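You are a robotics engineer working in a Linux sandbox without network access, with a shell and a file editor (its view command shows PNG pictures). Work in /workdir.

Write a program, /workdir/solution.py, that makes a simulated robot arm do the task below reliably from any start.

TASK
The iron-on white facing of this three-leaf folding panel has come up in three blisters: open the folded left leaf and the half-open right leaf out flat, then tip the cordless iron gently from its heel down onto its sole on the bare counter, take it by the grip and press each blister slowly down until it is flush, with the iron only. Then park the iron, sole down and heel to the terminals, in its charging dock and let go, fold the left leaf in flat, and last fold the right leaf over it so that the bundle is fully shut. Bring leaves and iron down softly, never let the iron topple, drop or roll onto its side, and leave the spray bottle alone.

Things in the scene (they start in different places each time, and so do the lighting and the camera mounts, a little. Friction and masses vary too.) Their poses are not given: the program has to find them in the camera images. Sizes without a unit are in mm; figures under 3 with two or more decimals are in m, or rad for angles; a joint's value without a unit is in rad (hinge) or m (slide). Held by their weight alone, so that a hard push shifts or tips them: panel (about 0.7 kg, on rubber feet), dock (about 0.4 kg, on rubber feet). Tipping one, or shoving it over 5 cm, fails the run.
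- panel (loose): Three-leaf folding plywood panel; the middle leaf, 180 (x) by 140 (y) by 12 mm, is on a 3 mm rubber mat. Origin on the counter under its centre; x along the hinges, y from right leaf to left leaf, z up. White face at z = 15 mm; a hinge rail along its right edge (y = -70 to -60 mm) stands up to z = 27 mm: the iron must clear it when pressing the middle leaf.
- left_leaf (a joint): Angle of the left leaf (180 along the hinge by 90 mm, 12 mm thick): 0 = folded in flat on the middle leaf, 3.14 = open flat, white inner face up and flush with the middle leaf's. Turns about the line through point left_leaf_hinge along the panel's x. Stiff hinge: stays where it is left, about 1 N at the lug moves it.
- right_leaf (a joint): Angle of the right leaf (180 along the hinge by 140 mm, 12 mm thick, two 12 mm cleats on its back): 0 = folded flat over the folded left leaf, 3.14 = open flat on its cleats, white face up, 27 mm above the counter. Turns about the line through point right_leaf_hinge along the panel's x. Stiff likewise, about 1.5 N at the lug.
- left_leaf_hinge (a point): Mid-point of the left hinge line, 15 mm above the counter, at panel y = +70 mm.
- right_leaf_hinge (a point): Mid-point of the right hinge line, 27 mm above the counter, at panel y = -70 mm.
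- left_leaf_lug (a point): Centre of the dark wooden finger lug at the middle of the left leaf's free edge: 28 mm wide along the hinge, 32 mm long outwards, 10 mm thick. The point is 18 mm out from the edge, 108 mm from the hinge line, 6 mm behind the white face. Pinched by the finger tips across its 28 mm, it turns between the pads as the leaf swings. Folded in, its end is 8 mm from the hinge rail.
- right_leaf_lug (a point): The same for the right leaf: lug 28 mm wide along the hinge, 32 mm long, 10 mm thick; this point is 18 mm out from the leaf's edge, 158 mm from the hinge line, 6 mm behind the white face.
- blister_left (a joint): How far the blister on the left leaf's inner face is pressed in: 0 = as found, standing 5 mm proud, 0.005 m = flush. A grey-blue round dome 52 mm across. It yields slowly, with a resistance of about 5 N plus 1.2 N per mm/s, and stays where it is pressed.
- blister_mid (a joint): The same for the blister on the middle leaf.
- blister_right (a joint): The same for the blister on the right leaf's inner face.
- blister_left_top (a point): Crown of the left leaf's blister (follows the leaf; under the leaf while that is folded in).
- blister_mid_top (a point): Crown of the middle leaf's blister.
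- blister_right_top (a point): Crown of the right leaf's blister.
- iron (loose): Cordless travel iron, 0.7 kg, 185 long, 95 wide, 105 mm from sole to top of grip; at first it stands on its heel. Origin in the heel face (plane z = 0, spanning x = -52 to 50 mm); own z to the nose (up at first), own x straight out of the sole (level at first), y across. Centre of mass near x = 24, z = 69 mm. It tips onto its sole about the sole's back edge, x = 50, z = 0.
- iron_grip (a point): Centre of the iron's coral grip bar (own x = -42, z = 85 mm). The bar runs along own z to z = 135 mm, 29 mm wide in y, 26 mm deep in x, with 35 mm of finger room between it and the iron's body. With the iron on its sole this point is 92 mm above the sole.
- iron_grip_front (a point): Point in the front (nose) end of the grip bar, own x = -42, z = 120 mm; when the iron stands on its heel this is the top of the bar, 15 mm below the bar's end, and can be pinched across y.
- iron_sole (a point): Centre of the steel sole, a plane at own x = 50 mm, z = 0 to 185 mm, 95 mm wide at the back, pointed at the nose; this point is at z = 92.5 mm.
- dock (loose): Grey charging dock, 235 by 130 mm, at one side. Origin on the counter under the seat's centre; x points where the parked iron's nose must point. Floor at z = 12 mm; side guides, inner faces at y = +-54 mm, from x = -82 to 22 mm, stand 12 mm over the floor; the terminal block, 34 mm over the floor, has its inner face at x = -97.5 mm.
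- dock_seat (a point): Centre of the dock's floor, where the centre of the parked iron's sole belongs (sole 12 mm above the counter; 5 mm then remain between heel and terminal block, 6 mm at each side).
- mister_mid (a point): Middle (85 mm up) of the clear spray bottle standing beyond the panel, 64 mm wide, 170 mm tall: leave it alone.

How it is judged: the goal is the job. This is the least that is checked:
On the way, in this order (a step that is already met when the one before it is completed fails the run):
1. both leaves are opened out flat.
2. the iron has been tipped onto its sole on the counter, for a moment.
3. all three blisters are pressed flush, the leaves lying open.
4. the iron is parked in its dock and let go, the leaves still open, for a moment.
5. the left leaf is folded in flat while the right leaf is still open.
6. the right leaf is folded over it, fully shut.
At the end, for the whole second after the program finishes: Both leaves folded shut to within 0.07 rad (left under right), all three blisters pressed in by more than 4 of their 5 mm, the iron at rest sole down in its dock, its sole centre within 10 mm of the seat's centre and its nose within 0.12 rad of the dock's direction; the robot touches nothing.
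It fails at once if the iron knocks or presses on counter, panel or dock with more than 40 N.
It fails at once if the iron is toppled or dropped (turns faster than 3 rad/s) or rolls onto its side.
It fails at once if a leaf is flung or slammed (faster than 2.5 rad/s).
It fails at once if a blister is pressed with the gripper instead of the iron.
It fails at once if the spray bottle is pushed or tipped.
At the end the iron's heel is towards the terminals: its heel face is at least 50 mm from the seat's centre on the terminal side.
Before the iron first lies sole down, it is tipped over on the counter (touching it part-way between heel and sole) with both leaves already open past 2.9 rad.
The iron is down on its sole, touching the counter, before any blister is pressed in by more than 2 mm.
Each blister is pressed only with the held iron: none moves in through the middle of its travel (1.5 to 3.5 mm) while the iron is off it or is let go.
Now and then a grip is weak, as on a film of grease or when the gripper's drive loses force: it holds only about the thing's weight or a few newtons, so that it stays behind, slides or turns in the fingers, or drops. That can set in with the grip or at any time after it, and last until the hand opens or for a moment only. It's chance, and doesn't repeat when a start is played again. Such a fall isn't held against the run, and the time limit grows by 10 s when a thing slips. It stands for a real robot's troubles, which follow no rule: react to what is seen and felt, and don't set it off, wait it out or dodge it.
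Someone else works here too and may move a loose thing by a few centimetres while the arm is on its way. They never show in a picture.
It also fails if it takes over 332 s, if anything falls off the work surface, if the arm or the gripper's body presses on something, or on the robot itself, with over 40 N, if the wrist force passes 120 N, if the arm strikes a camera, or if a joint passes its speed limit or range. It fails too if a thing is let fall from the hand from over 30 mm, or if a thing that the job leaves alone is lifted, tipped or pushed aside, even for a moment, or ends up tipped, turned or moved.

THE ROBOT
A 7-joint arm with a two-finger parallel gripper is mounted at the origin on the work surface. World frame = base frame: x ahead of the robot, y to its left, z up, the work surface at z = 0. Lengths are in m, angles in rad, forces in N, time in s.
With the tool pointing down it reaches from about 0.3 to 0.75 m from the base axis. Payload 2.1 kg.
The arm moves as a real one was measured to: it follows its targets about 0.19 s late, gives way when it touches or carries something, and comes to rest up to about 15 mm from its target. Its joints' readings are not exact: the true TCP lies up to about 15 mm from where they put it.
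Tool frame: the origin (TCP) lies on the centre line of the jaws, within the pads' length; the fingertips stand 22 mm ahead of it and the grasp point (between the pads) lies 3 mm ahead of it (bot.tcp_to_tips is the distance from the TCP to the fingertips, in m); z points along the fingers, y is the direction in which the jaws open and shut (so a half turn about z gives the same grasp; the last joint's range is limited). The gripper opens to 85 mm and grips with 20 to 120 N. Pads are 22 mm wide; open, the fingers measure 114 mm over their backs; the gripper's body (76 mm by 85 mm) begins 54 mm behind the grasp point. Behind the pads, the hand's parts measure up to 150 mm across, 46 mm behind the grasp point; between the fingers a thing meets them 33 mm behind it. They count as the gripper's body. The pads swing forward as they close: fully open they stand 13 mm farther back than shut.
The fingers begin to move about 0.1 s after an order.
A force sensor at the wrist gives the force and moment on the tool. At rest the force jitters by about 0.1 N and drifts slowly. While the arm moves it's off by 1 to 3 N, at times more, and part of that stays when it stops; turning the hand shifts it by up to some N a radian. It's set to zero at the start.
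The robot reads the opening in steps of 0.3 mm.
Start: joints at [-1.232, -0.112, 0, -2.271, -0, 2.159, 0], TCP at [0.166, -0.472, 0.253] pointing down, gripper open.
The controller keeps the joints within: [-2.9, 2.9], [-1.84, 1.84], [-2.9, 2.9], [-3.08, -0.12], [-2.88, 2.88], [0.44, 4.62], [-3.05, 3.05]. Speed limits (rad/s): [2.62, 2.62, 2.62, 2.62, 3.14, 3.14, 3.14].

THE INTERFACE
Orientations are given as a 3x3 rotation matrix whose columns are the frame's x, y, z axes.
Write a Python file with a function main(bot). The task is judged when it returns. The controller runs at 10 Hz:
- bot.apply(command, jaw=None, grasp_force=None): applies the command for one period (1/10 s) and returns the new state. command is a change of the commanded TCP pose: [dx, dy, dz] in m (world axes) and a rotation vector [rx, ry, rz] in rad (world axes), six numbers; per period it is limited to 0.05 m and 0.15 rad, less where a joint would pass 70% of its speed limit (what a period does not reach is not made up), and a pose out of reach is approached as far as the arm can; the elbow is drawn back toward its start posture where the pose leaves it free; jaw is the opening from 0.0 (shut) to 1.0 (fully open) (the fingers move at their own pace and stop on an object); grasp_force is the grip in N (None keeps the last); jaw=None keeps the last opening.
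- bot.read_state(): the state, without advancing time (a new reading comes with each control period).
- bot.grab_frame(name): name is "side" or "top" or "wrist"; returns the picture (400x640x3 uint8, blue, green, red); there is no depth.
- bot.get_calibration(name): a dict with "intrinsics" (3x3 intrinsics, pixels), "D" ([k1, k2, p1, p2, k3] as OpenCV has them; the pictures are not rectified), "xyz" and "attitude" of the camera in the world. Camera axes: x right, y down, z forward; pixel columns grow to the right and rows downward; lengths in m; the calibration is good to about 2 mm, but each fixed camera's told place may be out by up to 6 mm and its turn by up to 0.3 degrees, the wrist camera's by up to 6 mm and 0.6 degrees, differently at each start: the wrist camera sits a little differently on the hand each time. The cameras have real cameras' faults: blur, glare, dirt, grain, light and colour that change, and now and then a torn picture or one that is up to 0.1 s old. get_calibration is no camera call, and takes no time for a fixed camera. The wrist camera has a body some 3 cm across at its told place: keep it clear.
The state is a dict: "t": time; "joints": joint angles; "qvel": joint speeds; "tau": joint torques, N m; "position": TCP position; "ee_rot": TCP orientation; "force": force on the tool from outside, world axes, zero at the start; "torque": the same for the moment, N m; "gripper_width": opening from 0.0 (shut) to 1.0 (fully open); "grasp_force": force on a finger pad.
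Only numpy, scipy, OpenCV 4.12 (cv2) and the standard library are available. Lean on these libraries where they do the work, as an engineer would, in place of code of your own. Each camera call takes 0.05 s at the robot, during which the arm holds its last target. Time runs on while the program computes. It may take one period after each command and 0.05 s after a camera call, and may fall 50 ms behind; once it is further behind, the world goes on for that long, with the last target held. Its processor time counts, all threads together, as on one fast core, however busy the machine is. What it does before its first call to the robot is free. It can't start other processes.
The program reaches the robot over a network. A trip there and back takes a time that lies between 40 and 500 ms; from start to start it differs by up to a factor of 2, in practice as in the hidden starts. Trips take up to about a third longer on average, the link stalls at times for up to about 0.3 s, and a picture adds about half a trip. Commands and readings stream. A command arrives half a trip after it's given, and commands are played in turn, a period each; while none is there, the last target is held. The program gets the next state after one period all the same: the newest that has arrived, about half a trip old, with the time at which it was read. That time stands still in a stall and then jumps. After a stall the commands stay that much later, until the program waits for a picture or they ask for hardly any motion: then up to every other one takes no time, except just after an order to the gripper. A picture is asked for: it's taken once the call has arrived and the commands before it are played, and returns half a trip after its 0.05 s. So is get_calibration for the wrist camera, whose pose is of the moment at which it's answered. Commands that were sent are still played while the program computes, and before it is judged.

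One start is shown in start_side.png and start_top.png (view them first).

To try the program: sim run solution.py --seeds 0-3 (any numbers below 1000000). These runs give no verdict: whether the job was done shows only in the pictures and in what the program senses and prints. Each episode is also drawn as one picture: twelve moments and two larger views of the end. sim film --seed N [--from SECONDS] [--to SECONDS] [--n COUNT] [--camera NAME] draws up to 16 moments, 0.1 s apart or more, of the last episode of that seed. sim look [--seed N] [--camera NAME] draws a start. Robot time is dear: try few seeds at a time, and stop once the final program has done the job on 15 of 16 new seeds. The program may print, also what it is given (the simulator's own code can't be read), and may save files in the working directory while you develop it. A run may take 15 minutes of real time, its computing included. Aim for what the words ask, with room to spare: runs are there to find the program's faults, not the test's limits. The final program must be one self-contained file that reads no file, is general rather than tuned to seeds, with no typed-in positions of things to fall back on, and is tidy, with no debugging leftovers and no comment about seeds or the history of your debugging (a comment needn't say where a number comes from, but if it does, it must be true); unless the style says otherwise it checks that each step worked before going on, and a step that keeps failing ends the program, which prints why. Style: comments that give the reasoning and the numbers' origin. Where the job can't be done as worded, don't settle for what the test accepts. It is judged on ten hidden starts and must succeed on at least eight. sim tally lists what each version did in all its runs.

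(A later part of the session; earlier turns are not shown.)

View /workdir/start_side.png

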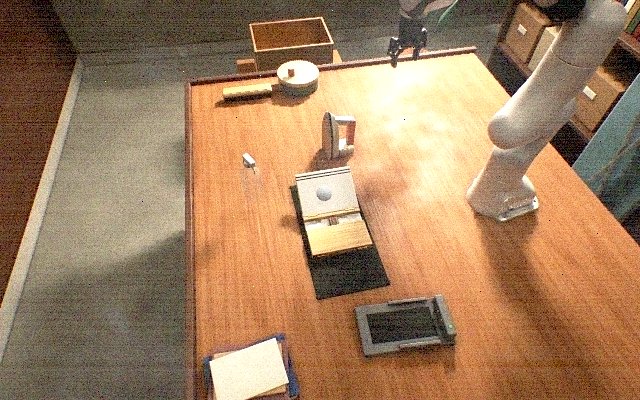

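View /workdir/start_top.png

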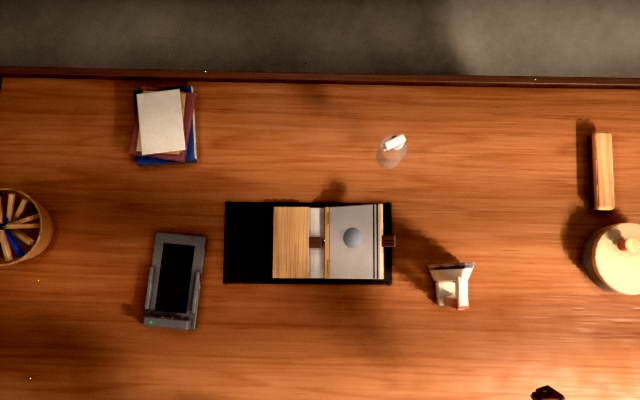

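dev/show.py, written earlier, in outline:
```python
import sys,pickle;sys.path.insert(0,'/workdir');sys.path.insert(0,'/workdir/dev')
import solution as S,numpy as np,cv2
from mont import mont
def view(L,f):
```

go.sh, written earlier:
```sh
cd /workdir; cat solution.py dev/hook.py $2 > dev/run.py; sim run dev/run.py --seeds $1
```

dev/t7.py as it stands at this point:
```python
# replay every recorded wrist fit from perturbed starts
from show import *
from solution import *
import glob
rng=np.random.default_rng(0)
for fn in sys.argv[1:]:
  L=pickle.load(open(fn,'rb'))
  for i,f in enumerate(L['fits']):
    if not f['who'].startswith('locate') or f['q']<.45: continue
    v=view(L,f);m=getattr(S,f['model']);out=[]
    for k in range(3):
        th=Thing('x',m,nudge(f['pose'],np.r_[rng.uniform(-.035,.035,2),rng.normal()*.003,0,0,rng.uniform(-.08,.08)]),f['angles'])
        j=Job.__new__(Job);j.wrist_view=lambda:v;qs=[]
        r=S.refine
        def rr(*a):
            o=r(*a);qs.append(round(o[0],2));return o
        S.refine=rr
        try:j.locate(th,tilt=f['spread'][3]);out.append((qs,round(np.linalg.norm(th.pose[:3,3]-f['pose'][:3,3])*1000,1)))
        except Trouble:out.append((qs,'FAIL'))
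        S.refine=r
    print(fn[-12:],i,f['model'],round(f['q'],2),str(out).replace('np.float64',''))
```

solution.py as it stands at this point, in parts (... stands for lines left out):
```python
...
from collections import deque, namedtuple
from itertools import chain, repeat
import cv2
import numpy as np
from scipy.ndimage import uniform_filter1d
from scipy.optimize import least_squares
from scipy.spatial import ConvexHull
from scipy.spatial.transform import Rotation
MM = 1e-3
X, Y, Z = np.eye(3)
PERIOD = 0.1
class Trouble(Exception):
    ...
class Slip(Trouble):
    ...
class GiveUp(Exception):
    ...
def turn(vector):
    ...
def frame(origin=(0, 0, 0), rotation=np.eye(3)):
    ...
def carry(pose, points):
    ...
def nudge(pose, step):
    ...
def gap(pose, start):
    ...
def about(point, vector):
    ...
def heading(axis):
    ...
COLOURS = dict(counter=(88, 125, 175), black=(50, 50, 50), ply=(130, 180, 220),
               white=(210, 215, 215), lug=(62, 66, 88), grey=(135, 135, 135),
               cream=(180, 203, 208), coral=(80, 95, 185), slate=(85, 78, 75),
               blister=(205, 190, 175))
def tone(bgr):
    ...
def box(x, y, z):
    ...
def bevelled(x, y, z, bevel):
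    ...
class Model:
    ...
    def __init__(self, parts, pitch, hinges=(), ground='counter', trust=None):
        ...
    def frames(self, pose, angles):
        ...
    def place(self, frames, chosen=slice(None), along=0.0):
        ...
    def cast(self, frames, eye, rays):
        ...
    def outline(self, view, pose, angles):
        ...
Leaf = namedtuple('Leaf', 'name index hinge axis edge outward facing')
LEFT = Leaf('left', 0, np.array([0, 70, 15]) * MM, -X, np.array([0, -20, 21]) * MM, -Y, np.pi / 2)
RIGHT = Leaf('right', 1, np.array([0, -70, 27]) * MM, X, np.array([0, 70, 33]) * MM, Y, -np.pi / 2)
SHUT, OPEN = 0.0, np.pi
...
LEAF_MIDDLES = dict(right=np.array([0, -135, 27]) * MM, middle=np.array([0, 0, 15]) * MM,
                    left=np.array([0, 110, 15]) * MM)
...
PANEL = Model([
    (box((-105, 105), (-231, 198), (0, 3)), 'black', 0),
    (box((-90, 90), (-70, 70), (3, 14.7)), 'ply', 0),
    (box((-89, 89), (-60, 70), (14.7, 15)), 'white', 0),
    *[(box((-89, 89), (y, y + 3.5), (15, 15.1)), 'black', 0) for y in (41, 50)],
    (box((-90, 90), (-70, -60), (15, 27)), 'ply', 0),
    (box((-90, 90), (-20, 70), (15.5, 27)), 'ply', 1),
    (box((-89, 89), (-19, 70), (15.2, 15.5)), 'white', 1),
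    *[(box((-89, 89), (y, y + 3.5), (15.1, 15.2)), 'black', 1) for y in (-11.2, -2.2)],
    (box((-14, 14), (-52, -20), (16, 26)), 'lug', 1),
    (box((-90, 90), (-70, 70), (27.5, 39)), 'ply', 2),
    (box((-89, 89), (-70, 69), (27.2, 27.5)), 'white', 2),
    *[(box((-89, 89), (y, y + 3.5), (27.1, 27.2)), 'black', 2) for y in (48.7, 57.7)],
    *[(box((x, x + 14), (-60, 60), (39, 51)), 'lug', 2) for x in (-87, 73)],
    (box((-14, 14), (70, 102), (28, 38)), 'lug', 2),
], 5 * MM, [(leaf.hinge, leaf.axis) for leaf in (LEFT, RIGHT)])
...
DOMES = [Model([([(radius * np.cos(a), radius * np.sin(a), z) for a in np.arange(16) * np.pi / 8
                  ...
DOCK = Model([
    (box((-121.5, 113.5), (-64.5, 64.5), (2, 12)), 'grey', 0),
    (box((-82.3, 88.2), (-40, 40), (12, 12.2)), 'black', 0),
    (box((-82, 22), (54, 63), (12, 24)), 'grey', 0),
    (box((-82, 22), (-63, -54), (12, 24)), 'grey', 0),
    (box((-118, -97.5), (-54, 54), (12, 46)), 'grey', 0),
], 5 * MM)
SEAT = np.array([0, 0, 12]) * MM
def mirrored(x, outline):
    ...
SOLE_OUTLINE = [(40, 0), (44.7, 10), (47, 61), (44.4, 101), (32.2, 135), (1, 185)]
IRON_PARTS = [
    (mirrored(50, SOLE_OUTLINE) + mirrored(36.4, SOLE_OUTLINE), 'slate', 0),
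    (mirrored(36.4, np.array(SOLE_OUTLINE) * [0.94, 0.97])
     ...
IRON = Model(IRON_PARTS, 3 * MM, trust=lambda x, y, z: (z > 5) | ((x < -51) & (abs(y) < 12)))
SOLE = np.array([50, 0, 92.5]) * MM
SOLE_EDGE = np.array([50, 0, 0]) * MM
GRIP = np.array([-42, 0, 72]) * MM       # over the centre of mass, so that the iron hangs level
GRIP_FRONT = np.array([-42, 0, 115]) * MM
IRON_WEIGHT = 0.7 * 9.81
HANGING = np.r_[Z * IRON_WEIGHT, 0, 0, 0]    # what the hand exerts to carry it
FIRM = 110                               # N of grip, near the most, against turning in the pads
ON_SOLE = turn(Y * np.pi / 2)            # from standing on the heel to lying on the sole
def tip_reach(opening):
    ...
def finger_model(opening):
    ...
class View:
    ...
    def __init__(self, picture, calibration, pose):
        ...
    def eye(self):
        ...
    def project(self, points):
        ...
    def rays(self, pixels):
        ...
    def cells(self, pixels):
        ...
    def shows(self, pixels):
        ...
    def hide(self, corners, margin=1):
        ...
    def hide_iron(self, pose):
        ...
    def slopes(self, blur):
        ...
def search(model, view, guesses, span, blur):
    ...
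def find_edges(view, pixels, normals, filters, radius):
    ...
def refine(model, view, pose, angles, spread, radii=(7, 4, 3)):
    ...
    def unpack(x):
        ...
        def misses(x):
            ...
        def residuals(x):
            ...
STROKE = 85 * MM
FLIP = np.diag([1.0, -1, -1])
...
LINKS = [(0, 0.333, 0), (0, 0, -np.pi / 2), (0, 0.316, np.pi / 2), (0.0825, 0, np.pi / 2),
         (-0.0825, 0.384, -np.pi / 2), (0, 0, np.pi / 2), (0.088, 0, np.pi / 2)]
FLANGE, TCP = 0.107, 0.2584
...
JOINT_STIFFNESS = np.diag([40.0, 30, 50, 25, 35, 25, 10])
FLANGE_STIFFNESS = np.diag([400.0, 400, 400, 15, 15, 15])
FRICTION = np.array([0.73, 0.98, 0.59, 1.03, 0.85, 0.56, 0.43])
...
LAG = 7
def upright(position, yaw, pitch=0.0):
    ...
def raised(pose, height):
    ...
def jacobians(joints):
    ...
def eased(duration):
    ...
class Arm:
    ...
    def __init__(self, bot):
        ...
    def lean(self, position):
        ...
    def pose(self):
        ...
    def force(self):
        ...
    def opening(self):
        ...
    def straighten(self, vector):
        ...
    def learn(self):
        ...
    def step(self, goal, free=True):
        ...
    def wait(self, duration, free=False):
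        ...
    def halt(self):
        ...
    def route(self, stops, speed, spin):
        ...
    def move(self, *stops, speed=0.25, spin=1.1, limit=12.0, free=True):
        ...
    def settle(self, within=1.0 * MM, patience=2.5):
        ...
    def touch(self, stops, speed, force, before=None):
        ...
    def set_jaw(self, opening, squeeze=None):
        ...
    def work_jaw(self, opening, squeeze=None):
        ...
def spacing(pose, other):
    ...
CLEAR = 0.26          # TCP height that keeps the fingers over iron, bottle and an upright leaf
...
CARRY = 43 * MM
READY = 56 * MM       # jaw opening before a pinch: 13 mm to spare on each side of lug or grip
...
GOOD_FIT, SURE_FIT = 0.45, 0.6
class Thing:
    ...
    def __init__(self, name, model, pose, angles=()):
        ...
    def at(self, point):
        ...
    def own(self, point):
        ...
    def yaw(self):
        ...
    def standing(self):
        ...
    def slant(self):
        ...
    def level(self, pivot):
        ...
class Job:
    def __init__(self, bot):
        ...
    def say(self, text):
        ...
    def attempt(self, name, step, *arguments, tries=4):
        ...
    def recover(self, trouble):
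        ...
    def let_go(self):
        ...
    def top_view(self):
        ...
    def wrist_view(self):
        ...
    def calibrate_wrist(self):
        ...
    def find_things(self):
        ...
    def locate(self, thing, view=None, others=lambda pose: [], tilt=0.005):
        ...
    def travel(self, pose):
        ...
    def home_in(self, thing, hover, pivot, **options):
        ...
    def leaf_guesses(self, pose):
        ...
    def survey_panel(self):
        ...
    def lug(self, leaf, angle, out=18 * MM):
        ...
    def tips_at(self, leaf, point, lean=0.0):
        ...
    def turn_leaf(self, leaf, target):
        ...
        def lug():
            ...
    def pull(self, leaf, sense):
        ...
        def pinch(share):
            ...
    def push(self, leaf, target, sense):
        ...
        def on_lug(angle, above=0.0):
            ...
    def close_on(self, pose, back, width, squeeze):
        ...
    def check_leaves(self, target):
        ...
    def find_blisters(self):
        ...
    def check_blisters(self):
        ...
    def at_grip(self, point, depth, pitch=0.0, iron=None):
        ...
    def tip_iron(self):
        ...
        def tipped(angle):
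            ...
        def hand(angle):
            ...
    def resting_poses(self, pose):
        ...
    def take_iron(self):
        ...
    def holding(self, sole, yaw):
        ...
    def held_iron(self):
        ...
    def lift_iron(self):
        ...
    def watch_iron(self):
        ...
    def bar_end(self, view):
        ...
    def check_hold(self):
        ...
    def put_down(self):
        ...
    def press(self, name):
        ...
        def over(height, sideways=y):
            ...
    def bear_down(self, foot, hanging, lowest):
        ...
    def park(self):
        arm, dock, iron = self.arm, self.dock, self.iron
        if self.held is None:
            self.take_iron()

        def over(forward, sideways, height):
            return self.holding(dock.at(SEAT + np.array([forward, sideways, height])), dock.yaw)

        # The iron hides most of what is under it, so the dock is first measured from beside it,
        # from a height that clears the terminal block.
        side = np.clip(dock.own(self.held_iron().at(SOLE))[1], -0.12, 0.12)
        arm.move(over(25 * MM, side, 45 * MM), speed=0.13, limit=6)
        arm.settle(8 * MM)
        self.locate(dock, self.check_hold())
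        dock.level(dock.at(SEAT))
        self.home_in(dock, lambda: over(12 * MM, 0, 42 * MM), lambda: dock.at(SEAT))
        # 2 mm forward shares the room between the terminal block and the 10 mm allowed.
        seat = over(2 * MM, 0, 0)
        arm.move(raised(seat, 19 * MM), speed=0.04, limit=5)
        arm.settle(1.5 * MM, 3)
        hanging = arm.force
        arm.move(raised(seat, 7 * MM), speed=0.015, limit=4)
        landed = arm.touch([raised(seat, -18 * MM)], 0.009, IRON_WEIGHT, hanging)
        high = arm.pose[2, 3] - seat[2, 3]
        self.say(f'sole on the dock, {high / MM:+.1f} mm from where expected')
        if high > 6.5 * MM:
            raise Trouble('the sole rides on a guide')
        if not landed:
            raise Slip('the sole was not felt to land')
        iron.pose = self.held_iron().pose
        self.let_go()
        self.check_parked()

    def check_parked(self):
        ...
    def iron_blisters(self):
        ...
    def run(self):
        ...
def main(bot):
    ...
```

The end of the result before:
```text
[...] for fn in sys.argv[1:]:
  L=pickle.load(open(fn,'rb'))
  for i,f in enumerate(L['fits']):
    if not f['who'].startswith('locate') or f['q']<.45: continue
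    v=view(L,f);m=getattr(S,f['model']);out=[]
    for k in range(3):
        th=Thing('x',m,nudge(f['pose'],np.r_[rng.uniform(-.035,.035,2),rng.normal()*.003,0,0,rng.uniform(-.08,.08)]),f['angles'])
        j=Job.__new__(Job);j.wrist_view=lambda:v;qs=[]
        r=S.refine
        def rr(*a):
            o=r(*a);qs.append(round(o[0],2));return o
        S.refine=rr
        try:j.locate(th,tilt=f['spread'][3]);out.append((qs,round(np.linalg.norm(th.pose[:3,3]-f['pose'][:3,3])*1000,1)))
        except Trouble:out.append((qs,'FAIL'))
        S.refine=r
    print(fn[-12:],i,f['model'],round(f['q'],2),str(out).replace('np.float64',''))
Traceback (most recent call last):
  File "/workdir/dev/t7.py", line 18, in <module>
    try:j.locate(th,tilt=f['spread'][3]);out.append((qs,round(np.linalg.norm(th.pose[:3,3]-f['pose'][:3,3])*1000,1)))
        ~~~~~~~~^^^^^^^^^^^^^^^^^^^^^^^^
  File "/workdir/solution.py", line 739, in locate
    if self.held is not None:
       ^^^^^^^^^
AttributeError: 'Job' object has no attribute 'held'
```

```bash
cd /workdir && wc -l solution.py; sed -i 's/j.wrist_view=lambda:v;/j.wrist_view=lambda:v;j.held=None;/' dev/t7.py; time python3 dev/t7.py data/r_15972_860.pkl data/r_15974_118.pkl | tail -60
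```

```text
1212 solution.py
5972_860.pkl 4 PANEL 0.74 [([(0.75), (0.78)], (0.3)), ([(0.75), (0.78)], (0.3)), ([(0.75), (0.79)], (0.3))]
5972_860.pkl 5 PANEL 0.85 [([(0.86), (0.86)], (0.9)), ([(0.86), (0.86)], (0.9)), ([(0.86), (0.86)], (0.9))]
5972_860.pkl 6 PANEL 0.79 [([(0.79), (0.84)], (0.5)), ([(0.78), (0.84)], (0.5)), ([(0.79), (0.84)], (0.5))]
5972_860.pkl 7 PANEL 0.68 [([(0.67), (0.65)], (0.3)), ([(0.67), (0.65)], (0.3)), ([(0.67), (0.65)], (0.3))]
5972_860.pkl 8 PANEL 0.91 [([(0.91), (0.91)], (0.0)), ([(0.91), (0.91)], (0.0)), ([(0.91), (0.91)], (0.0))]
5972_860.pkl 9 IRON 0.72 [([(0.73), (0.72)], (0.1)), ([(0.72), (0.72)], (0.1)), ([(0.72), (0.72)], (0.2))]
5972_860.pkl 10 IRON 0.57 [([(0.56), (0.58), (0.56), (0.58), (0.56), (0.58)], (0.6)), ([(0.57), (0.58), (0.57), (0.58), (0.57), (0.58)], (0.6)), ([(0.57), (0.58), (0.57), (0.58), (0.55), (0.57)], (0.6))]
5972_860.pkl 11 IRON 0.54 [([(0.54), (0.54), (0.54), (0.54), (0.54), (0.54)], (0.4)), ([(0.54), (0.54), (0.54), (0.54), (0.54), (0.54)], (0.4)), ([(0.54), (0.54), (0.54), (0.54), (0.54), (0.54)], (0.4))]
5972_860.pkl 12 PANEL 0.9 [([(0.9), (0.9)], (0.0)), ([(0.9), (0.9)], (0.0)), ([(0.9), (0.9)], (0.0))]
5972_860.pkl 13 IRON 0.54 [([(0.58), (0.57), (0.58), (0.57), (0.58), (0.57)], (12.1)), ([(0.58), (0.57), (0.58), (0.57), (0.54), (0.58)], (11.9)), ([(0.58), (0.57), (0.58), (0.57), (0.58), (0.57)], (11.8))]
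5972_860.pkl 14 IRON 0.63 [([(0.63), (0.64)], (0.2)), ([(0.64), (0.65)], (0.3)), ([(0.64), (0.64)], (0.3))]
5972_860.pkl 15 IRON 0.62 [([(0.63), (0.62)], (0.1)), ([(0.64), (0.62)], (0.1)), ([(0.62), (0.62)], (0.1))]
5972_860.pkl 16 PANEL 0.79 [([(0.64), (0.8)], (0.5)), ([(0.78), (0.79)], (0.7)), ([(0.76), (0.79)], (0.7))]
5972_860.pkl 17 PANEL 0.79 [([(0.79), (0.79)], (0.2)), ([(0.66), (0.77)], (0.1)), ([(0.66), (0.77)], (0.1))]
5972_860.pkl 18 DOCK 0.89 [([(0.89), (0.9)], (0.5)), ([(0.89), (0.9)], (0.5)), ([(0.89), (0.9)], (0.6))]
5972_860.pkl 19 DOCK 0.95 [([(0.96), (0.86)], (0.1)), ([(0.98), (0.87)], (0.2)), ([(0.96), (0.87)], (0.2))]
5972_860.pkl 20 IRON 0.51 [([(0.5), (0.51), (0.5), (0.5), (0.27), (0.29)], (0.2)), ([(0.51), (0.5), (0.51), (0.5), (0.51), (0.5)], (0.2)), ([(0.51), (0.5), (0.51), (0.5), (0.5), (0.5)], (0.2))]
5972_860.pkl 21 DOCK 0.99 [([(0.65), (0.99)], (0.2)), ([(0.99), (0.99)], (0.1)), ([(0.99), (0.99)], (0.1))]
5972_860.pkl 22 PANEL 0.93 [([(0.93), (0.92)], (0.1)), ([(0.92), (0.92)], (0.1)), ([(0.93), (0.92)], (0.1))]
5972_860.pkl 23 PANEL 0.89 [([(0.9), (0.91)], (0.1)), ([(0.9), (0.91)], (0.1)), ([(0.9), (0.91)], (0.1))]
5972_860.pkl 24 PANEL 0.89 [([(0.89), (0.9)], (0.5)), ([(0.89), (0.9)], (0.5)), ([(0.9), (0.9)], (0.5))]
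5972_860.pkl 25 PANEL 0.9 [([(0.91), (0.91)], (0.6)), ([(0.91), (0.91)], (0.5)), ([(0.91), (0.91)], (1.0))]
5972_860.pkl 27 PANEL 0.49 [([(0.5), (0.5), (0.5), (0.5), (0.5), (0.5)], (0.1)), ([(0.5), (0.5), (0.5), (0.5), (0.5), (0.5)], (0.2)), ([(0.5), (0.5), (0.5), (0.5), (0.5), (0.5)], (0.1))]
5972_860.pkl 31 PANEL 0.55 [([(0.55), (0.55), (0.55), (0.55), (0.56), (0.56)], (0.2)), ([(0.55), (0.55), (0.55), (0.55), (0.57), (0.56)], (0.1)), ([(0.57), (0.56), (0.57), (0.56), (0.57), (0.56)], (0.1))]
5972_860.pkl 32 PANEL 0.64 [([(0.65), (0.63)], (2.0)), ([(0.65), (0.63)], (1.9)), ([(0.66), (0.63)], (1.9))]
5972_860.pkl 33 PANEL 0.8 [([(0.8), (0.8)], (0.1)), ([(0.81), (0.8)], (0.1)), ([(0.8), (0.8)], (0.1))]
5974_118.pkl 4 PANEL 0.83 [([(0.85), (0.86)], (1.9)), ([(0.86), (0.86)], (1.3)), ([(0.86), (0.86)], (1.3))]
5974_118.pkl 5 PANEL 0.95 [([(0.96), (0.95)], (0.9)), ([(0.96), (0.95)], (1.0)), ([(0.96), (0.95)], (1.0))]
5974_118.pkl 6 PANEL 0.8 [([(0.8), (0.8)], (0.2)), ([(0.8), (0.8)], (0.2)), ([(0.8), (0.8)], (0.2))]
5974_118.pkl 7 PANEL 0.9 [([(0.9), (0.9)], (0.0)), ([(0.9), (0.9)], (0.0)), ([(0.9), (0.9)], (0.0))]
5974_118.pkl 8 IRON 0.8 [([(0.8), (0.8)], (0.2)), ([(0.8), (0.8)], (0.1)), ([(0.8), (0.8)], (0.1))]
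5974_118.pkl 9 IRON 0.8 [([(0.8), (0.8)], (0.5)), ([(0.8), (0.8)], (0.7)), ([(0.8), (0.8)], (0.7))]
5974_118.pkl 10 IRON 0.86 [([(0.86), (0.86)], (0.1)), ([(0.86), (0.86)], (0.1)), ([(0.86), (0.86)], (0.1))]
5974_118.pkl 11 PANEL 0.71 [([(0.7), (0.69)], (2.9)), ([(0.75), (0.74)], (1.6)), ([(0.7), (0.69)], (2.9))]
5974_118.pkl 12 PANEL 0.89 [([(0.9), (0.89)], (0.0)), ([(0.89), (0.89)], (0.1)), ([(0.68), (0.68)], (8.2))]
5974_118.pkl 13 PANEL 0.86 [([(0.87), (0.87)], (0.5)), ([(0.76), (0.76)], (10.6)), ([(0.87), (0.87)], (0.5))]
5974_118.pkl 14 DOCK 0.95 [([(0.95), (0.95)], (0.4)), ([(0.95), (0.95)], (0.5)), ([(0.95), (0.95)], (0.5))]
5974_118.pkl 15 DOCK 0.97 [([(0.83), (0.83)], (16.9)), ([(0.84), (0.84)], (12.5)), ([(0.84), (0.84)], (12.5))]
5974_118.pkl 16 IRON 0.66 [([(0.67), (0.67)], (0.1)), ([(0.67), (0.67)], (0.1)), ([(0.67), (0.67)], (0.1))]
5974_118.pkl 17 DOCK 1.0 [([(0.74), (0.99)], (0.0)), ([(1.0), (1.0)], (0.0)), ([(1.0), (1.0)], (0.0))]
5974_118.pkl 18 PANEL 0.91 [([(0.91), (0.91)], (0.0)), ([(0.91), (0.91)], (0.0)), ([(0.91), (0.91)], (0.0))]
5974_118.pkl 19 PANEL 0.89 [([(0.89), (0.89)], (0.1)), ([(0.89), (0.89)], (0.1)), ([(0.89), (0.9)], (0.1))]
5974_118.pkl 20 PANEL 0.95 [([(0.94), (0.94)], (0.5)), ([(0.94), (0.94)], (0.5)), ([(0.94), (0.94)], (0.6))]
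5974_118.pkl 22 PANEL 0.87 [([(0.87), (0.87)], (0.1)), ([(0.87), (0.87)], (0.1)), ([(0.87), (0.87)], (0.1))]
5974_118.pkl 23 PANEL 0.9 [([(0.9), (0.9)], (0.2)), ([(0.9), (0.9)], (0.2)), ([(0.9), (0.9)], (0.2))]
5974_118.pkl 25 PANEL 0.81 [([(0.82), (0.82)], (0.0)), ([(0.82), (0.82)], (0.0)), ([(0.82), (0.82)], (0.0))]
5974_118.pkl 26 PANEL 0.84 [([(0.84), (0.84)], (0.4)), ([(0.84), (0.84)], (0.4)), ([(0.84), (0.84)], (0.4))]
5974_118.pkl 28 PANEL 0.61 [([(0.6), (0.6)], (0.1)), ([(0.61), (0.6)], (0.1)), ([(0.61), (0.61)], (0.1))]
5974_118.pkl 29 PANEL 0.84 [([(0.84), (0.84)], (0.4)), ([(0.84), (0.84)], (0.3)), ([(0.84), (0.84)], (0.4))]
5974_118.pkl 30 PANEL 0.9 [([(0.9), (0.9)], (0.1)), ([(0.9), (0.9)], (0.1)), ([(0.89), (0.9)], (0.1))]

real	0m43.586s
user	0m42.650s
sys	0m1.584s
```

```bash
cd /workdir && cat > dev/t7.py <<'E'
# replay every recorded wrist fit from perturbed starts
from show import *
from solution import *
import glob,os
rng=np.random.default_rng(0);ims=[]
only=os.environ.get('ONLY','')
for fn in sys.argv[1:]:
  L=pickle.load(open(fn,'rb'));zs=[f['pose'][2,3] for f in L['fits'] if 'survey' in f['who'] and f['q']>.7]
  best={}
  for i,f in enumerate(L['fits']):
    k=(f['view'],f['model'])
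    if f['who'].startswith('locate') and f['q']>.5 and (k not in best or f['q']>best[k][1]['q']): best[k]=(i,f)
  for i,f in best.values():
    held=('press' in f['who'] or 'park<att' in f['who']) and 'take' not in f['who'] and 'check' not in f['who']
    if only and not held: continue
    v=view(L,f);m=getattr(S,f['model']);out=[]
    for k in range(int(os.environ.get('N',4))):
        th=Thing('x',m,nudge(f['pose'],np.r_[rng.uniform(-.035,.035,2),rng.normal()*.003,0,0,rng.uniform(-.08,.08)]),f['angles'])
        j=Job.__new__(Job);j.wrist_view=lambda:v;j.held=1 if held else None;j.counter=np.median(zs);qs=[]
        r=S.refine
        def rr(*a):
            o=r(*a);qs.append(round(o[0],2));return o
        S.refine=rr
        try:
            j.locate(th,tilt=f['spread'][3]);d=(th.pose[:3,3]-f['pose'][:3,3])*1000;out.append((max(qs),round(np.linalg.norm(d[:2]),1)))
            if np.linalg.norm(d[:2])>5: ims+=[draw(m,v,th.pose,th.angles)];print('   off',d,qs,th.yaw-Thing('',0,f['pose']).yaw)
        except Trouble:out.append((qs,'FAIL'))
        S.refine=r
    print(fn[-12:],i,f['model'],round(f['q'],2),str(out).replace('np.float64',''))
if ims: mont(ims[:9],3,'m.png')
E
ONLY=1 N=8 python3 dev/t7.py data/r_15972_860.pkl data/r_15974_118.pkl data/r_15732_86.pkl
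```

View /workdir/m.png

```text
5972_860.pkl 12 PANEL 0.9 [((0.9), (0.0)), ((0.9), (0.0)), ((0.9), (0.0)), ((0.9), (0.0)), ((0.9), (0.0)), ((0.9), (0.0)), ((0.9), (0.0)), ((0.9), (0.0))]
5972_860.pkl 16 PANEL 0.79 [((0.79), (0.2)), ((0.79), (0.2)), ((0.79), (0.2)), ((0.79), (0.2)), ((0.78), (0.2)), ((0.78), (0.2)), ((0.79), (0.3)), ((0.78), (0.2))]
5972_860.pkl 17 PANEL 0.79 [((0.78), (0.2)), ((0.78), (0.2)), ((0.78), (0.2)), ((0.78), (0.2)), ((0.78), (0.2)), ((0.78), (0.2)), ((0.78), (0.2)), ((0.71), (0.4))]
5972_860.pkl 18 DOCK 0.89 [((0.9), (0.7)), ((0.9), (0.7)), ((0.9), (0.7)), ((0.9), (0.7)), ((0.9), (0.7)), ((0.9), (0.7)), ((0.9), (0.7)), ((0.9), (0.7))]
   off [-14.729   2.458   1.992] [np.float64(0.65), np.float64(0.65)] 0.002442567728429268
   off [-14.727   2.459   1.991] [np.float64(0.65), np.float64(0.66)] 0.0024241279242676883
   off [-14.722   2.456   1.99 ] [np.float64(0.65), np.float64(0.66)] 0.0025654348224753154
   off [-14.727   2.457   1.991] [np.float64(0.64), np.float64(0.65)] 0.002484441718024588
5972_860.pkl 19 DOCK 0.95 [((0.83), (1.3)), ((0.65), (14.9)), ((0.66), (14.9)), ((0.66), (14.9)), ((0.96), (0.4)), ((0.95), (0.4)), ((0.83), (1.4)), ((0.65), (14.9))]
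5974_118.pkl 11 PANEL 0.71 [((0.65), (0.1)), ((0.66), (0.1)), ((0.65), (0.1)), ((0.65), (0.1)), ((0.65), (0.1)), ((0.66), (0.1)), ((0.65), (0.1)), ((0.65), (0.1))]
5974_118.pkl 12 PANEL 0.89 [((0.85), (0.5)), ((0.86), (0.5)), ((0.85), (0.4)), ((0.85), (0.5)), ((0.85), (0.4)), ((0.85), (1.9)), ((0.85), (0.5)), ((0.85), (0.5))]
5974_118.pkl 13 PANEL 0.86 [((0.85), (0.6)), ((0.85), (0.6)), ((0.85), (0.6)), ((0.84), (0.6)), ((0.85), (0.6)), ((0.85), (0.6)), ((0.85), (0.6)), ((0.85), (0.6))]
5974_118.pkl 14 DOCK 0.95 [((0.84), (2.1)), ((0.84), (2.1)), ((0.84), (2.1)), ((0.85), (2.1)), ((0.83), (2.1)), ((0.84), (2.1)), ((0.84), (2.1)), ((0.84), (2.1))]
   off [-16.408   2.11    4.244] [np.float64(0.71), np.float64(0.71)] 0.0030981842209302224
   off [-12.209   1.777   4.247] [np.float64(0.74), np.float64(0.74)] -0.0001753952567302569
   off [89.995 -3.839  4.236] [np.float64(0.79), np.float64(0.82)] 0.033679715952735965
   off [69.491 -3.264  4.1  ] [np.float64(0.35), np.float64(0.41), np.float64(0.35), np.float64(0.41), np.float64(0.57), np.float64(0.91)] 0.02963987469800347
   off [-12.222   1.773   4.257] [np.float64(0.74), np.float64(0.74)] -0.00041685901092325395
   off [-16.422   2.119   4.247] [np.float64(0.72), np.float64(0.72)] 0.0025072078566879263
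   off [28.68  -0.886  4.211] [np.float64(0.52), np.float64(0.52), np.float64(0.52), np.float64(0.52), np.float64(0.52), np.float64(0.52)] 0.015978745017582945
5974_118.pkl 15 DOCK 0.97 [((0.71), (16.5)), ((0.74), (12.3)), ((0.82), (90.1)), ((0.91), (69.6)), ((0.88), (0.8)), ((0.74), (12.3)), ((0.72), (16.6)), ((0.52), (28.7))]
15732_86.pkl 11 PANEL 0.85 [((0.85), (0.5)), ((0.85), (0.5)), ((0.85), (0.5)), ((0.85), (0.5)), ((0.85), (0.5)), ((0.85), (0.5)), ((0.85), (0.5)), ((0.86), (0.5))]
15732_86.pkl 12 PANEL 0.87 [((0.82), (0.6)), ((0.82), (0.6)), ((0.82), (0.6)), ((0.82), (0.6)), ((0.82), (0.6)), ((0.82), (0.6)), ((0.82), (0.6)), ((0.82), (0.6))]
15732_86.pkl 13 PANEL 0.86 [((0.85), (0.6)), ((0.85), (0.5)), ((0.85), (0.6)), ((0.85), (0.6)), ((0.85), (0.5)), ((0.85), (0.6)), ((0.85), (0.6)), ((0.85), (0.5))]
15732_86.pkl 14 PANEL 0.85 [((0.81), (0.6)), ((0.81), (0.6)), ((0.81), (0.6)), ((0.81), (0.6)), ((0.81), (0.6)), ((0.81), (0.6)), ((0.81), (0.6)), ((0.81), (0.6))]
```

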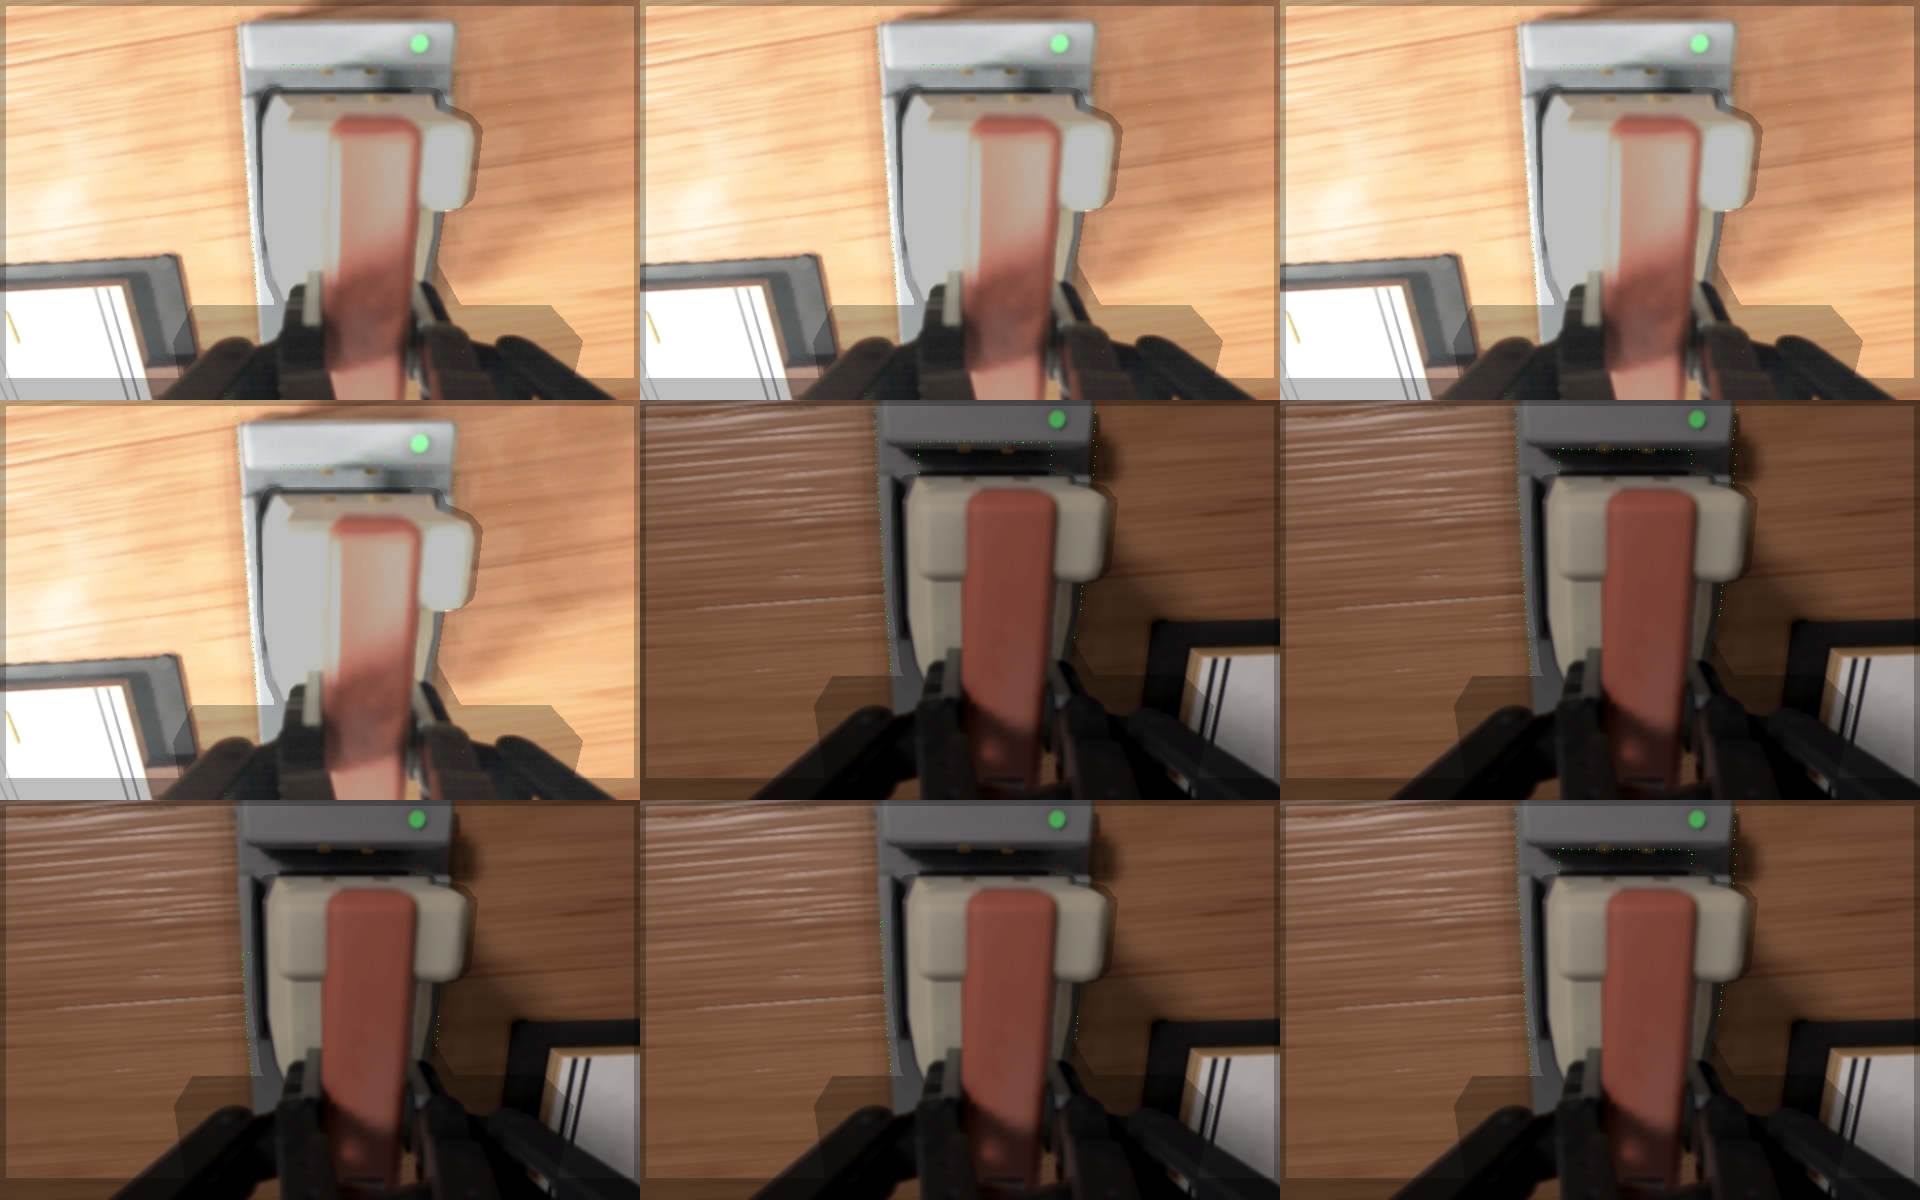

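```bash
cd /workdir && python3 - <<'E'
exec(open('/workdir/dev/ed.py').read())
between("        # The iron hides most of what is under it","        # 2 mm forward shares",'''        # From above, the iron hides all of the dock but its back end. So the dock is measured
        # from the panel's side first, at a height that clears the terminal block.
        side = 0.12 * np.sign(dock.own(self.panel.pose[:3, 3])[1])
        seen = []
        for pose in (lambda: over(25 * MM, side, 45 * MM), lambda: over(3 * MM, 0, 45 * MM)):
            arm.move(pose(), speed=0.13, limit=6)
            arm.settle(6 * MM)
            self.locate(dock, self.check_hold())
            dock.level(dock.at(SEAT))
            seen.append(dock.pose)
        if spacing(*seen) > 9 * MM:
            raise Trouble('the dock is not where it was a moment ago')
''')
save()
E
bash dev/go.sh 0,5,6,1 2>&1 | tail -250
```

```text
    118.1 s  cop -23 12 [-0.2  0.5 19.1]
    118.2 s  cop -21 12 [-0.2  0.4 19.1]
    118.3 s  cop -19 11 [-0.1  0.3 19.3]
    118.3 s  right blister sank 6.0 mm, sole +0.8 mm from where expected
    118.9 s  press the right blister: done
    121.1 s  bar [0 0]
    123.2 s  bar [1 0]
    128.1 s  sole on the dock, -0.4 mm from where expected
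    130.7 s  sole [4.1 2.1 3.6] mm from the seat, turned +0.000 rad
    130.7 s  park the iron: done
    134.4 s  right blister after pressing: contrast 0.02
    134.4 s  middle blister after pressing: contrast 0.03
    134.4 s  left blister after pressing: contrast 0.02
    134.4 s  check the blisters: done
    165.1 s  left leaf on its stop, +0.7 mm from where expected
    165.6 s  fold the left leaf: done
    218.3 s  fold the right leaf: the panel is somewhere else in every picture
    238.9 s  right leaf on its stop, +2.0 mm from where expected
    239.4 s  fold the right leaf: done
    242.6 s  check the bundle: done
    log /workdir/data/r_16754_118.pkl
seed 6: ran (220.08 s, 21.22 s of it while the program computed)
  peaks (forces smoothed over 0.04 s; joint_speed as a share of its limit): {'wrist_N': 13.63, 'joint_speed': 0.52}
  printed:
      0.0 s  calibrate the wrist camera: done
      0.0 s  find the things: done
     15.5 s  right leaf on its stop, -0.5 mm from where expected
     16.0 s  open the right leaf: done
     48.3 s  left leaf on its stop, +0.8 mm from where expected
     48.8 s  open the left leaf: done
     52.4 s  right blister at [   9. -135.] mm (contrast 0.81)
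     52.4 s  middle blister at [-21.   2.] mm (contrast 0.96)
     52.4 s  left blister at [ 19. 110.] mm (contrast 0.93)
     52.4 s  find the blisters: done
     70.9 s  sole down, +1.5 mm from where expected
     72.4 s  tip the iron: done
     83.7 s  bar [-1  0]
     91.1 s  cop -15 -43 [ 1.9  0.2 16.4]
     91.1 s  left blister sank 5.5 mm, sole -1.7 mm from where expected
     91.9 s  press the left blister: done
     94.2 s  bar [0 1]
    101.2 s  cop -30 -23 [-0.4  0.1 16.2]
    101.3 s  cop -26 -19 [-0.8 -0.1 16.6]
    101.4 s  cop -24 -18 [-1.  -0.2 17.1]
    101.5 s  cop -24 -19 [-1.  -0.1 17.9]
    101.6 s  cop -25 -14 [-1.2 -0.1 18.2]
    101.7 s  cop -24 -16 [-1.  -0.1 18.7]
    101.8 s  cop -24 -19 [-0.8  0.  19.5]
    101.9 s  cop -22 -17 [-0.8 -0.1 19.8]
    102.0 s  cop -21 -20 [-0.5 -0.1 19.9]
    102.0 s  middle blister sank 5.5 mm, sole -1.9 mm from where expected
    102.8 s  press the middle blister: done
    105.8 s  bar [-2  0]
    112.0 s  cop -32 -13 [-0.1  0.  16.3]
    112.2 s  cop -35 -15 [-0.1  0.2 16.7]
    112.2 s  cop -33 -18 [ 0.   0.2 17. ]
    112.4 s  cop -32 -13 [-0.1  0.2 17.6]
    112.5 s  cop -36 -16 [ 0.   0.5 17.7]
    112.5 s  cop -36 -16 [ 0.   0.5 18. ]
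    112.7 s  cop -37 -13 [-0.   0.7 18.4]
    112.8 s  cop -34 -15 [ 0.   0.6 18.7]
    112.8 s  cop -37 -15 [ 0.1  0.7 18.8]
    113.0 s  cop -29 -12 [ 0.   0.3 18.6]
    113.0 s  cop -35 -9 [-0.1  0.7 18.7]
    113.2 s  cop -36 -8 [-0.2  0.8 18.7]
    113.3 s  cop -33 -13 [ 0.1  0.6 18.7]
    113.3 s  cop -33 -13 [ 0.2  0.6 18.6]
    113.5 s  cop -33 -6 [-0.1  0.6 18.6]
    113.5 s  cop -33 -6 [-0.1  0.6 18.5]
    113.7 s  cop -27 -8 [ 0.   0.4 18.7]
    113.8 s  cop -29 -5 [-0.1  0.4 18.9]
    113.8 s  cop -30 -3 [-0.2  0.6 18.7]
    114.0 s  cop -32 -1 [-0.3  0.7 18.5]
    114.0 s  cop -30 -8 [ 0.1  0.7 18.7]
    114.2 s  cop -25 -4 [-0.   0.4 18.7]
    114.3 s  cop -26 -2 [-0.1  0.5 18.8]
    114.3 s  cop -20 -1 [-0.2  0.2 19. ]
    114.3 s  right blister sank 5.8 mm, sole +0.9 mm from where expected
    115.0 s  press the right blister: done
    117.2 s  bar [ 1 -1]
    119.8 s  bar [-2  0]
    124.7 s  sole on the dock, +0.2 mm from where expected
    127.5 s  sole [4.9 1.1 1.9] mm from the seat, turned +0.003 rad
    127.5 s  park the iron: done
    131.3 s  right blister after pressing: contrast 0.02
    131.3 s  middle blister after pressing: contrast 0.01
    131.3 s  left blister after pressing: contrast 0.04
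    131.3 s  check the blisters: done
    163.6 s  left leaf on its stop, +1.1 mm from where expected
    164.1 s  fold the left leaf: done
    214.7 s  right leaf on its stop, +1.9 mm from where expected
    215.2 s  fold the right leaf: done
    218.5 s  check the bundle: done
    log /workdir/data/r_16728_199.pkl
seed 1: ran (243.67 s, 20.57 s of it while the program computed)
  peaks (forces smoothed over 0.04 s; joint_speed as a share of its limit): {'wrist_N': 13.29, 'joint_speed': 0.54}
  printed:
      0.0 s  calibrate the wrist camera: done
      0.0 s  find the things: done
     16.2 s  right leaf on its stop, -1.7 mm from where expected
     16.7 s  open the right leaf: done
     47.4 s  left leaf on its stop, +0.2 mm from where expected
     47.9 s  open the left leaf: done
     51.1 s  right blister at [   9. -134.] mm (contrast 0.93)
     51.1 s  middle blister at [-21.   2.] mm (contrast 0.95)
     51.1 s  left blister at [ 20. 111.] mm (contrast 0.93)
     51.1 s  find the blisters: done
     69.3 s  sole down, +2.0 mm from where expected
     70.6 s  tip the iron: done
     81.2 s  bar [1 0]
     88.3 s  cop 31 -18 [ 0.6 -0.4 16.2]
     88.4 s  cop 28 -19 [ 0.6 -0.3 16.7]
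     88.5 s  cop 32 -19 [ 0.6 -0.5 17.1]
     88.6 s  cop 29 -18 [ 0.5 -0.4 17.7]
     88.7 s  cop 30 -20 [ 0.6 -0.4 17.8]
     88.8 s  cop 29 -20 [ 0.5 -0.4 18.3]
     88.9 s  cop 28 -20 [ 0.5 -0.3 18.5]
     89.0 s  cop 26 -19 [ 0.4 -0.2 18.7]
     89.1 s  cop 29 -17 [ 0.3 -0.4 18.8]
     89.2 s  cop 25 -20 [ 0.4 -0.2 18.9]
     89.3 s  cop 30 -18 [ 0.2 -0.5 19.2]
     89.4 s  cop 31 -18 [ 0.3 -0.5 19.3]
     89.5 s  cop 27 -20 [ 0.3 -0.3 19.4]
     89.6 s  cop 27 -20 [ 0.3 -0.3 19.4]
     89.7 s  cop 30 -20 [ 0.3 -0.5 19.6]
     89.8 s  cop 28 -20 [ 0.3 -0.4 19.5]
     89.9 s  cop 26 -17 [ 0.  -0.3 19.5]
     90.0 s  cop 27 -19 [ 0.2 -0.4 19.5]
     90.1 s  cop 29 -20 [ 0.2 -0.4 19.7]
     90.2 s  cop 29 -19 [ 0.1 -0.4 19.4]
     90.3 s  cop 26 -20 [ 0.1 -0.3 19.4]
     90.4 s  cop 28 -21 [ 0.2 -0.3 19.6]
     90.5 s  cop 29 -20 [ 0.1 -0.4 19.5]
     90.6 s  cop 27 -24 [ 0.3 -0.3 19.7]
     90.7 s  cop 29 -20 [ 0.1 -0.4 19.7]
     90.8 s  cop 27 -22 [ 0.2 -0.3 19.7]
     90.9 s  cop 27 -22 [ 0.2 -0.3 19.8]
     91.0 s  cop 29 -22 [ 0.2 -0.4 19.6]
     91.1 s  cop 27 -25 [ 0.4 -0.3 19.6]
     91.2 s  cop 27 -24 [ 0.5 -0.4 19.6]
     91.3 s  cop 28 -24 [ 0.7 -0.4 19.2]
     91.4 s  cop 26 -29 [ 1.1 -0.4 19.4]
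     91.5 s  cop 25 -29 [ 1.2 -0.4 19.6]
     91.6 s  cop 25 -32 [ 1.5 -0.4 19.5]
     91.7 s  cop 26 -31 [ 1.6 -0.4 19.3]
     91.8 s  cop 26 -29 [ 1.5 -0.5 19.2]
     91.9 s  cop 27 -31 [ 1.7 -0.5 19.5]
     92.0 s  cop 24 -32 [ 1.7 -0.4 19.2]
     92.1 s  cop 27 -32 [ 1.6 -0.6 19.2]
     92.2 s  cop 26 -32 [ 1.5 -0.5 18.7]
     92.3 s  cop 25 -30 [ 1.2 -0.5 18.8]
     92.4 s  cop 27 -34 [ 1.3 -0.5 18.7]
     92.5 s  cop 25 -31 [ 0.9 -0.4 18.8]
     92.6 s  cop 28 -27 [ 0.6 -0.5 18.8]
     92.7 s  cop 26 -26 [ 0.4 -0.4 18.7]
     92.8 s  cop 27 -27 [ 0.4 -0.5 18.6]
     92.9 s  cop 27 -28 [ 0.4 -0.4 18.7]
     93.0 s  cop 27 -25 [ 0.2 -0.3 18.7]
     93.1 s  cop 26 -26 [ 0.2 -0.2 19. ]
     93.2 s  cop 28 -27 [ 0.2 -0.3 18.9]
     93.3 s  cop 27 -30 [ 0.3 -0.2 18.9]
     93.4 s  cop 27 -25 [ 0.  -0.2 18.9]
     93.5 s  cop 26 -28 [ 0.2 -0.1 18.9]
     93.6 s  cop 27 -29 [ 0.2 -0.1 18.8]
     93.7 s  cop 29 -26 [ 0.1 -0.2 19. ]
     93.8 s  cop 28 -27 [ 0.1 -0.1 18.9]
     93.9 s  cop 27 -30 [ 0.2 -0.  18.9]
     94.0 s  cop 28 -26 [ 0.  -0.1 19.1]
     94.1 s  cop 27 -28 [ 0.1 -0.1 19.1]
     94.2 s  cop 28 -29 [ 0.1 -0.1 19. ]
     94.2 s  press the right blister: the sole does not settle flat
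     94.9 s  bar [1 0]
     96.7 s  bar [1 0]
    104.0 s  cop 25 1 [-0.2 -0.1 16.3]
    104.1 s  cop 27 2 [-0.2 -0.2 16.6]
    104.2 s  cop 26 -2 [-0.1 -0.2 17.1]
    104.3 s  cop 31 -4 [ 0.  -0.4 17.3]
    104.4 s  cop 27 -3 [-0.  -0.2 17.7]
    104.5 s  cop 28 -4 [ 0.  -0.3 18.2]
    104.6 s  cop 27 -5 [ 0.  -0.2 18.3]
    104.7 s  cop 26 -5 [ 0.  -0.2 18.5]
    104.8 s  cop 27 -3 [-0.1 -0.2 18.8]
    104.9 s  cop 28 -3 [-0.1 -0.2 18.8]
    105.0 s  cop 25 -4 [-0.  -0.1 18.8]
    105.1 s  cop 26 -2 [-0.2 -0.2 19. ]
    105.2 s  cop 25 -2 [-0.2 -0.2 19. ]
    105.3 s  cop 27 -6 [ 0.1 -0.3 19.1]
    105.4 s  cop 25 -3 [-0.1 -0.3 19. ]
    105.5 s  cop 24 -4 [ 0.  -0.3 18.9]
    105.6 s  cop 26 -3 [-0.  -0.4 19. ]
    105.7 s  cop 22 -4 [-0.  -0.3 19.1]
    105.8 s  cop 24 -3 [-0.1 -0.5 19. ]
    105.9 s  cop 23 -7 [ 0.2 -0.4 18.9]
    106.0 s  cop 19 -3 [-0.  -0.3 19.1]
    106.0 s  right blister sank 0.9 mm, sole -5.0 mm from where expected
    106.6 s  press the right blister: done
    109.8 s  bar [ 1 -2]
    116.6 s  cop 18 25 [-0.8 -0.1 16.2]
    116.6 s  middle blister sank 5.4 mm, sole -1.0 mm from where expected
    117.4 s  press the middle blister: done
    119.7 s  bar [ 2 -2]
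    126.2 s  cop 26 5 [ 0.1  0.  16.2]
    126.2 s  cop 29 7 [-0.  -0.1 16.5]
    126.3 s  cop 32 7 [-0.1 -0.2 16.8]
    126.5 s  cop 28 10 [-0.2 -0.1 17.3]
    126.5 s  cop 31 9 [-0.2 -0.3 17.7]
    126.7 s  cop 30 7 [-0.2 -0.2 18. ]
    126.8 s  cop 30 9 [-0.3 -0.2 18.3]
    126.9 s  cop 31 11 [-0.3 -0.2 18.4]
    127.0 s  cop 29 6 [-0.1 -0.1 18.5]
    127.0 s  cop 29 5 [ 0.  -0.1 18.6]
    127.2 s  cop 34 8 [-0.1 -0.4 18.6]
    127.3 s  cop 30 9 [-0.2 -0.2 18.6]
    127.4 s  cop 32 8 [-0.2 -0.3 18.7]
    127.5 s  cop 31 4 [ 0.1 -0.2 18.7]
    127.5 s  cop 32 8 [-0.2 -0.3 18.8]
    127.7 s  cop 29 8 [-0.3 -0.2 19. ]
    127.8 s  cop 29 5 [-0.1 -0.3 19. ]
    127.9 s  cop 33 7 [-0.3 -0.5 19.2]
    128.0 s  cop 32 4 [-0.1 -0.5 19.1]
    128.1 s  cop 29 4 [-0.1 -0.5 19.2]
    128.2 s  cop 31 8 [-0.4 -0.6 19.2]
    128.3 s  cop 31 9 [-0.5 -0.7 19.2]
    128.3 s  cop 26 9 [-0.5 -0.4 19.2]
    128.5 s  cop 29 10 [-0.5 -0.6 19.1]
    128.6 s  cop 28 7 [-0.4 -0.7 19.3]
    128.7 s  cop 20 11 [-0.6 -0.3 19.4]
    128.7 s  left blister sank 5.9 mm, sole +1.9 mm from where expected
    129.4 s  press the left blister: done
    131.4 s  bar [ 2 -3]
    133.3 s  bar [ 1 -2]
    139.4 s  sole on the dock, -1.2 mm from where expected
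    142.0 s  sole [ 7.3 -0.4  1. ] mm from the seat, turned +0.002 rad
    142.0 s  park the iron: done
    145.3 s  right blister after pressing: contrast 0.01
    145.3 s  middle blister after pressing: contrast 0.06
    145.3 s  left blister after pressing: contrast 0.03
    145.3 s  check the blisters: done
    175.6 s  fold the left leaf: the leaf ended 8 mm from flat
    187.8 s  left leaf on its stop, +0.6 mm from where expected
    188.3 s  fold the left leaf: done
    238.5 s  right leaf on its stop, +1.6 mm from where expected
    239.0 s  fold the right leaf: done
    242.1 s  check the bundle: done
    log /workdir/data/r_16746_86.pkl
seed 0 drawn, picture: /workdir/pics/film_15_0.png
seed 1 drawn, picture: /workdir/pics/film_15_1.png
seed 5 drawn, picture: /workdir/pics/film_15_5.png
seed 6 drawn, picture: /workdir/pics/film_15_6.png
4 run
```

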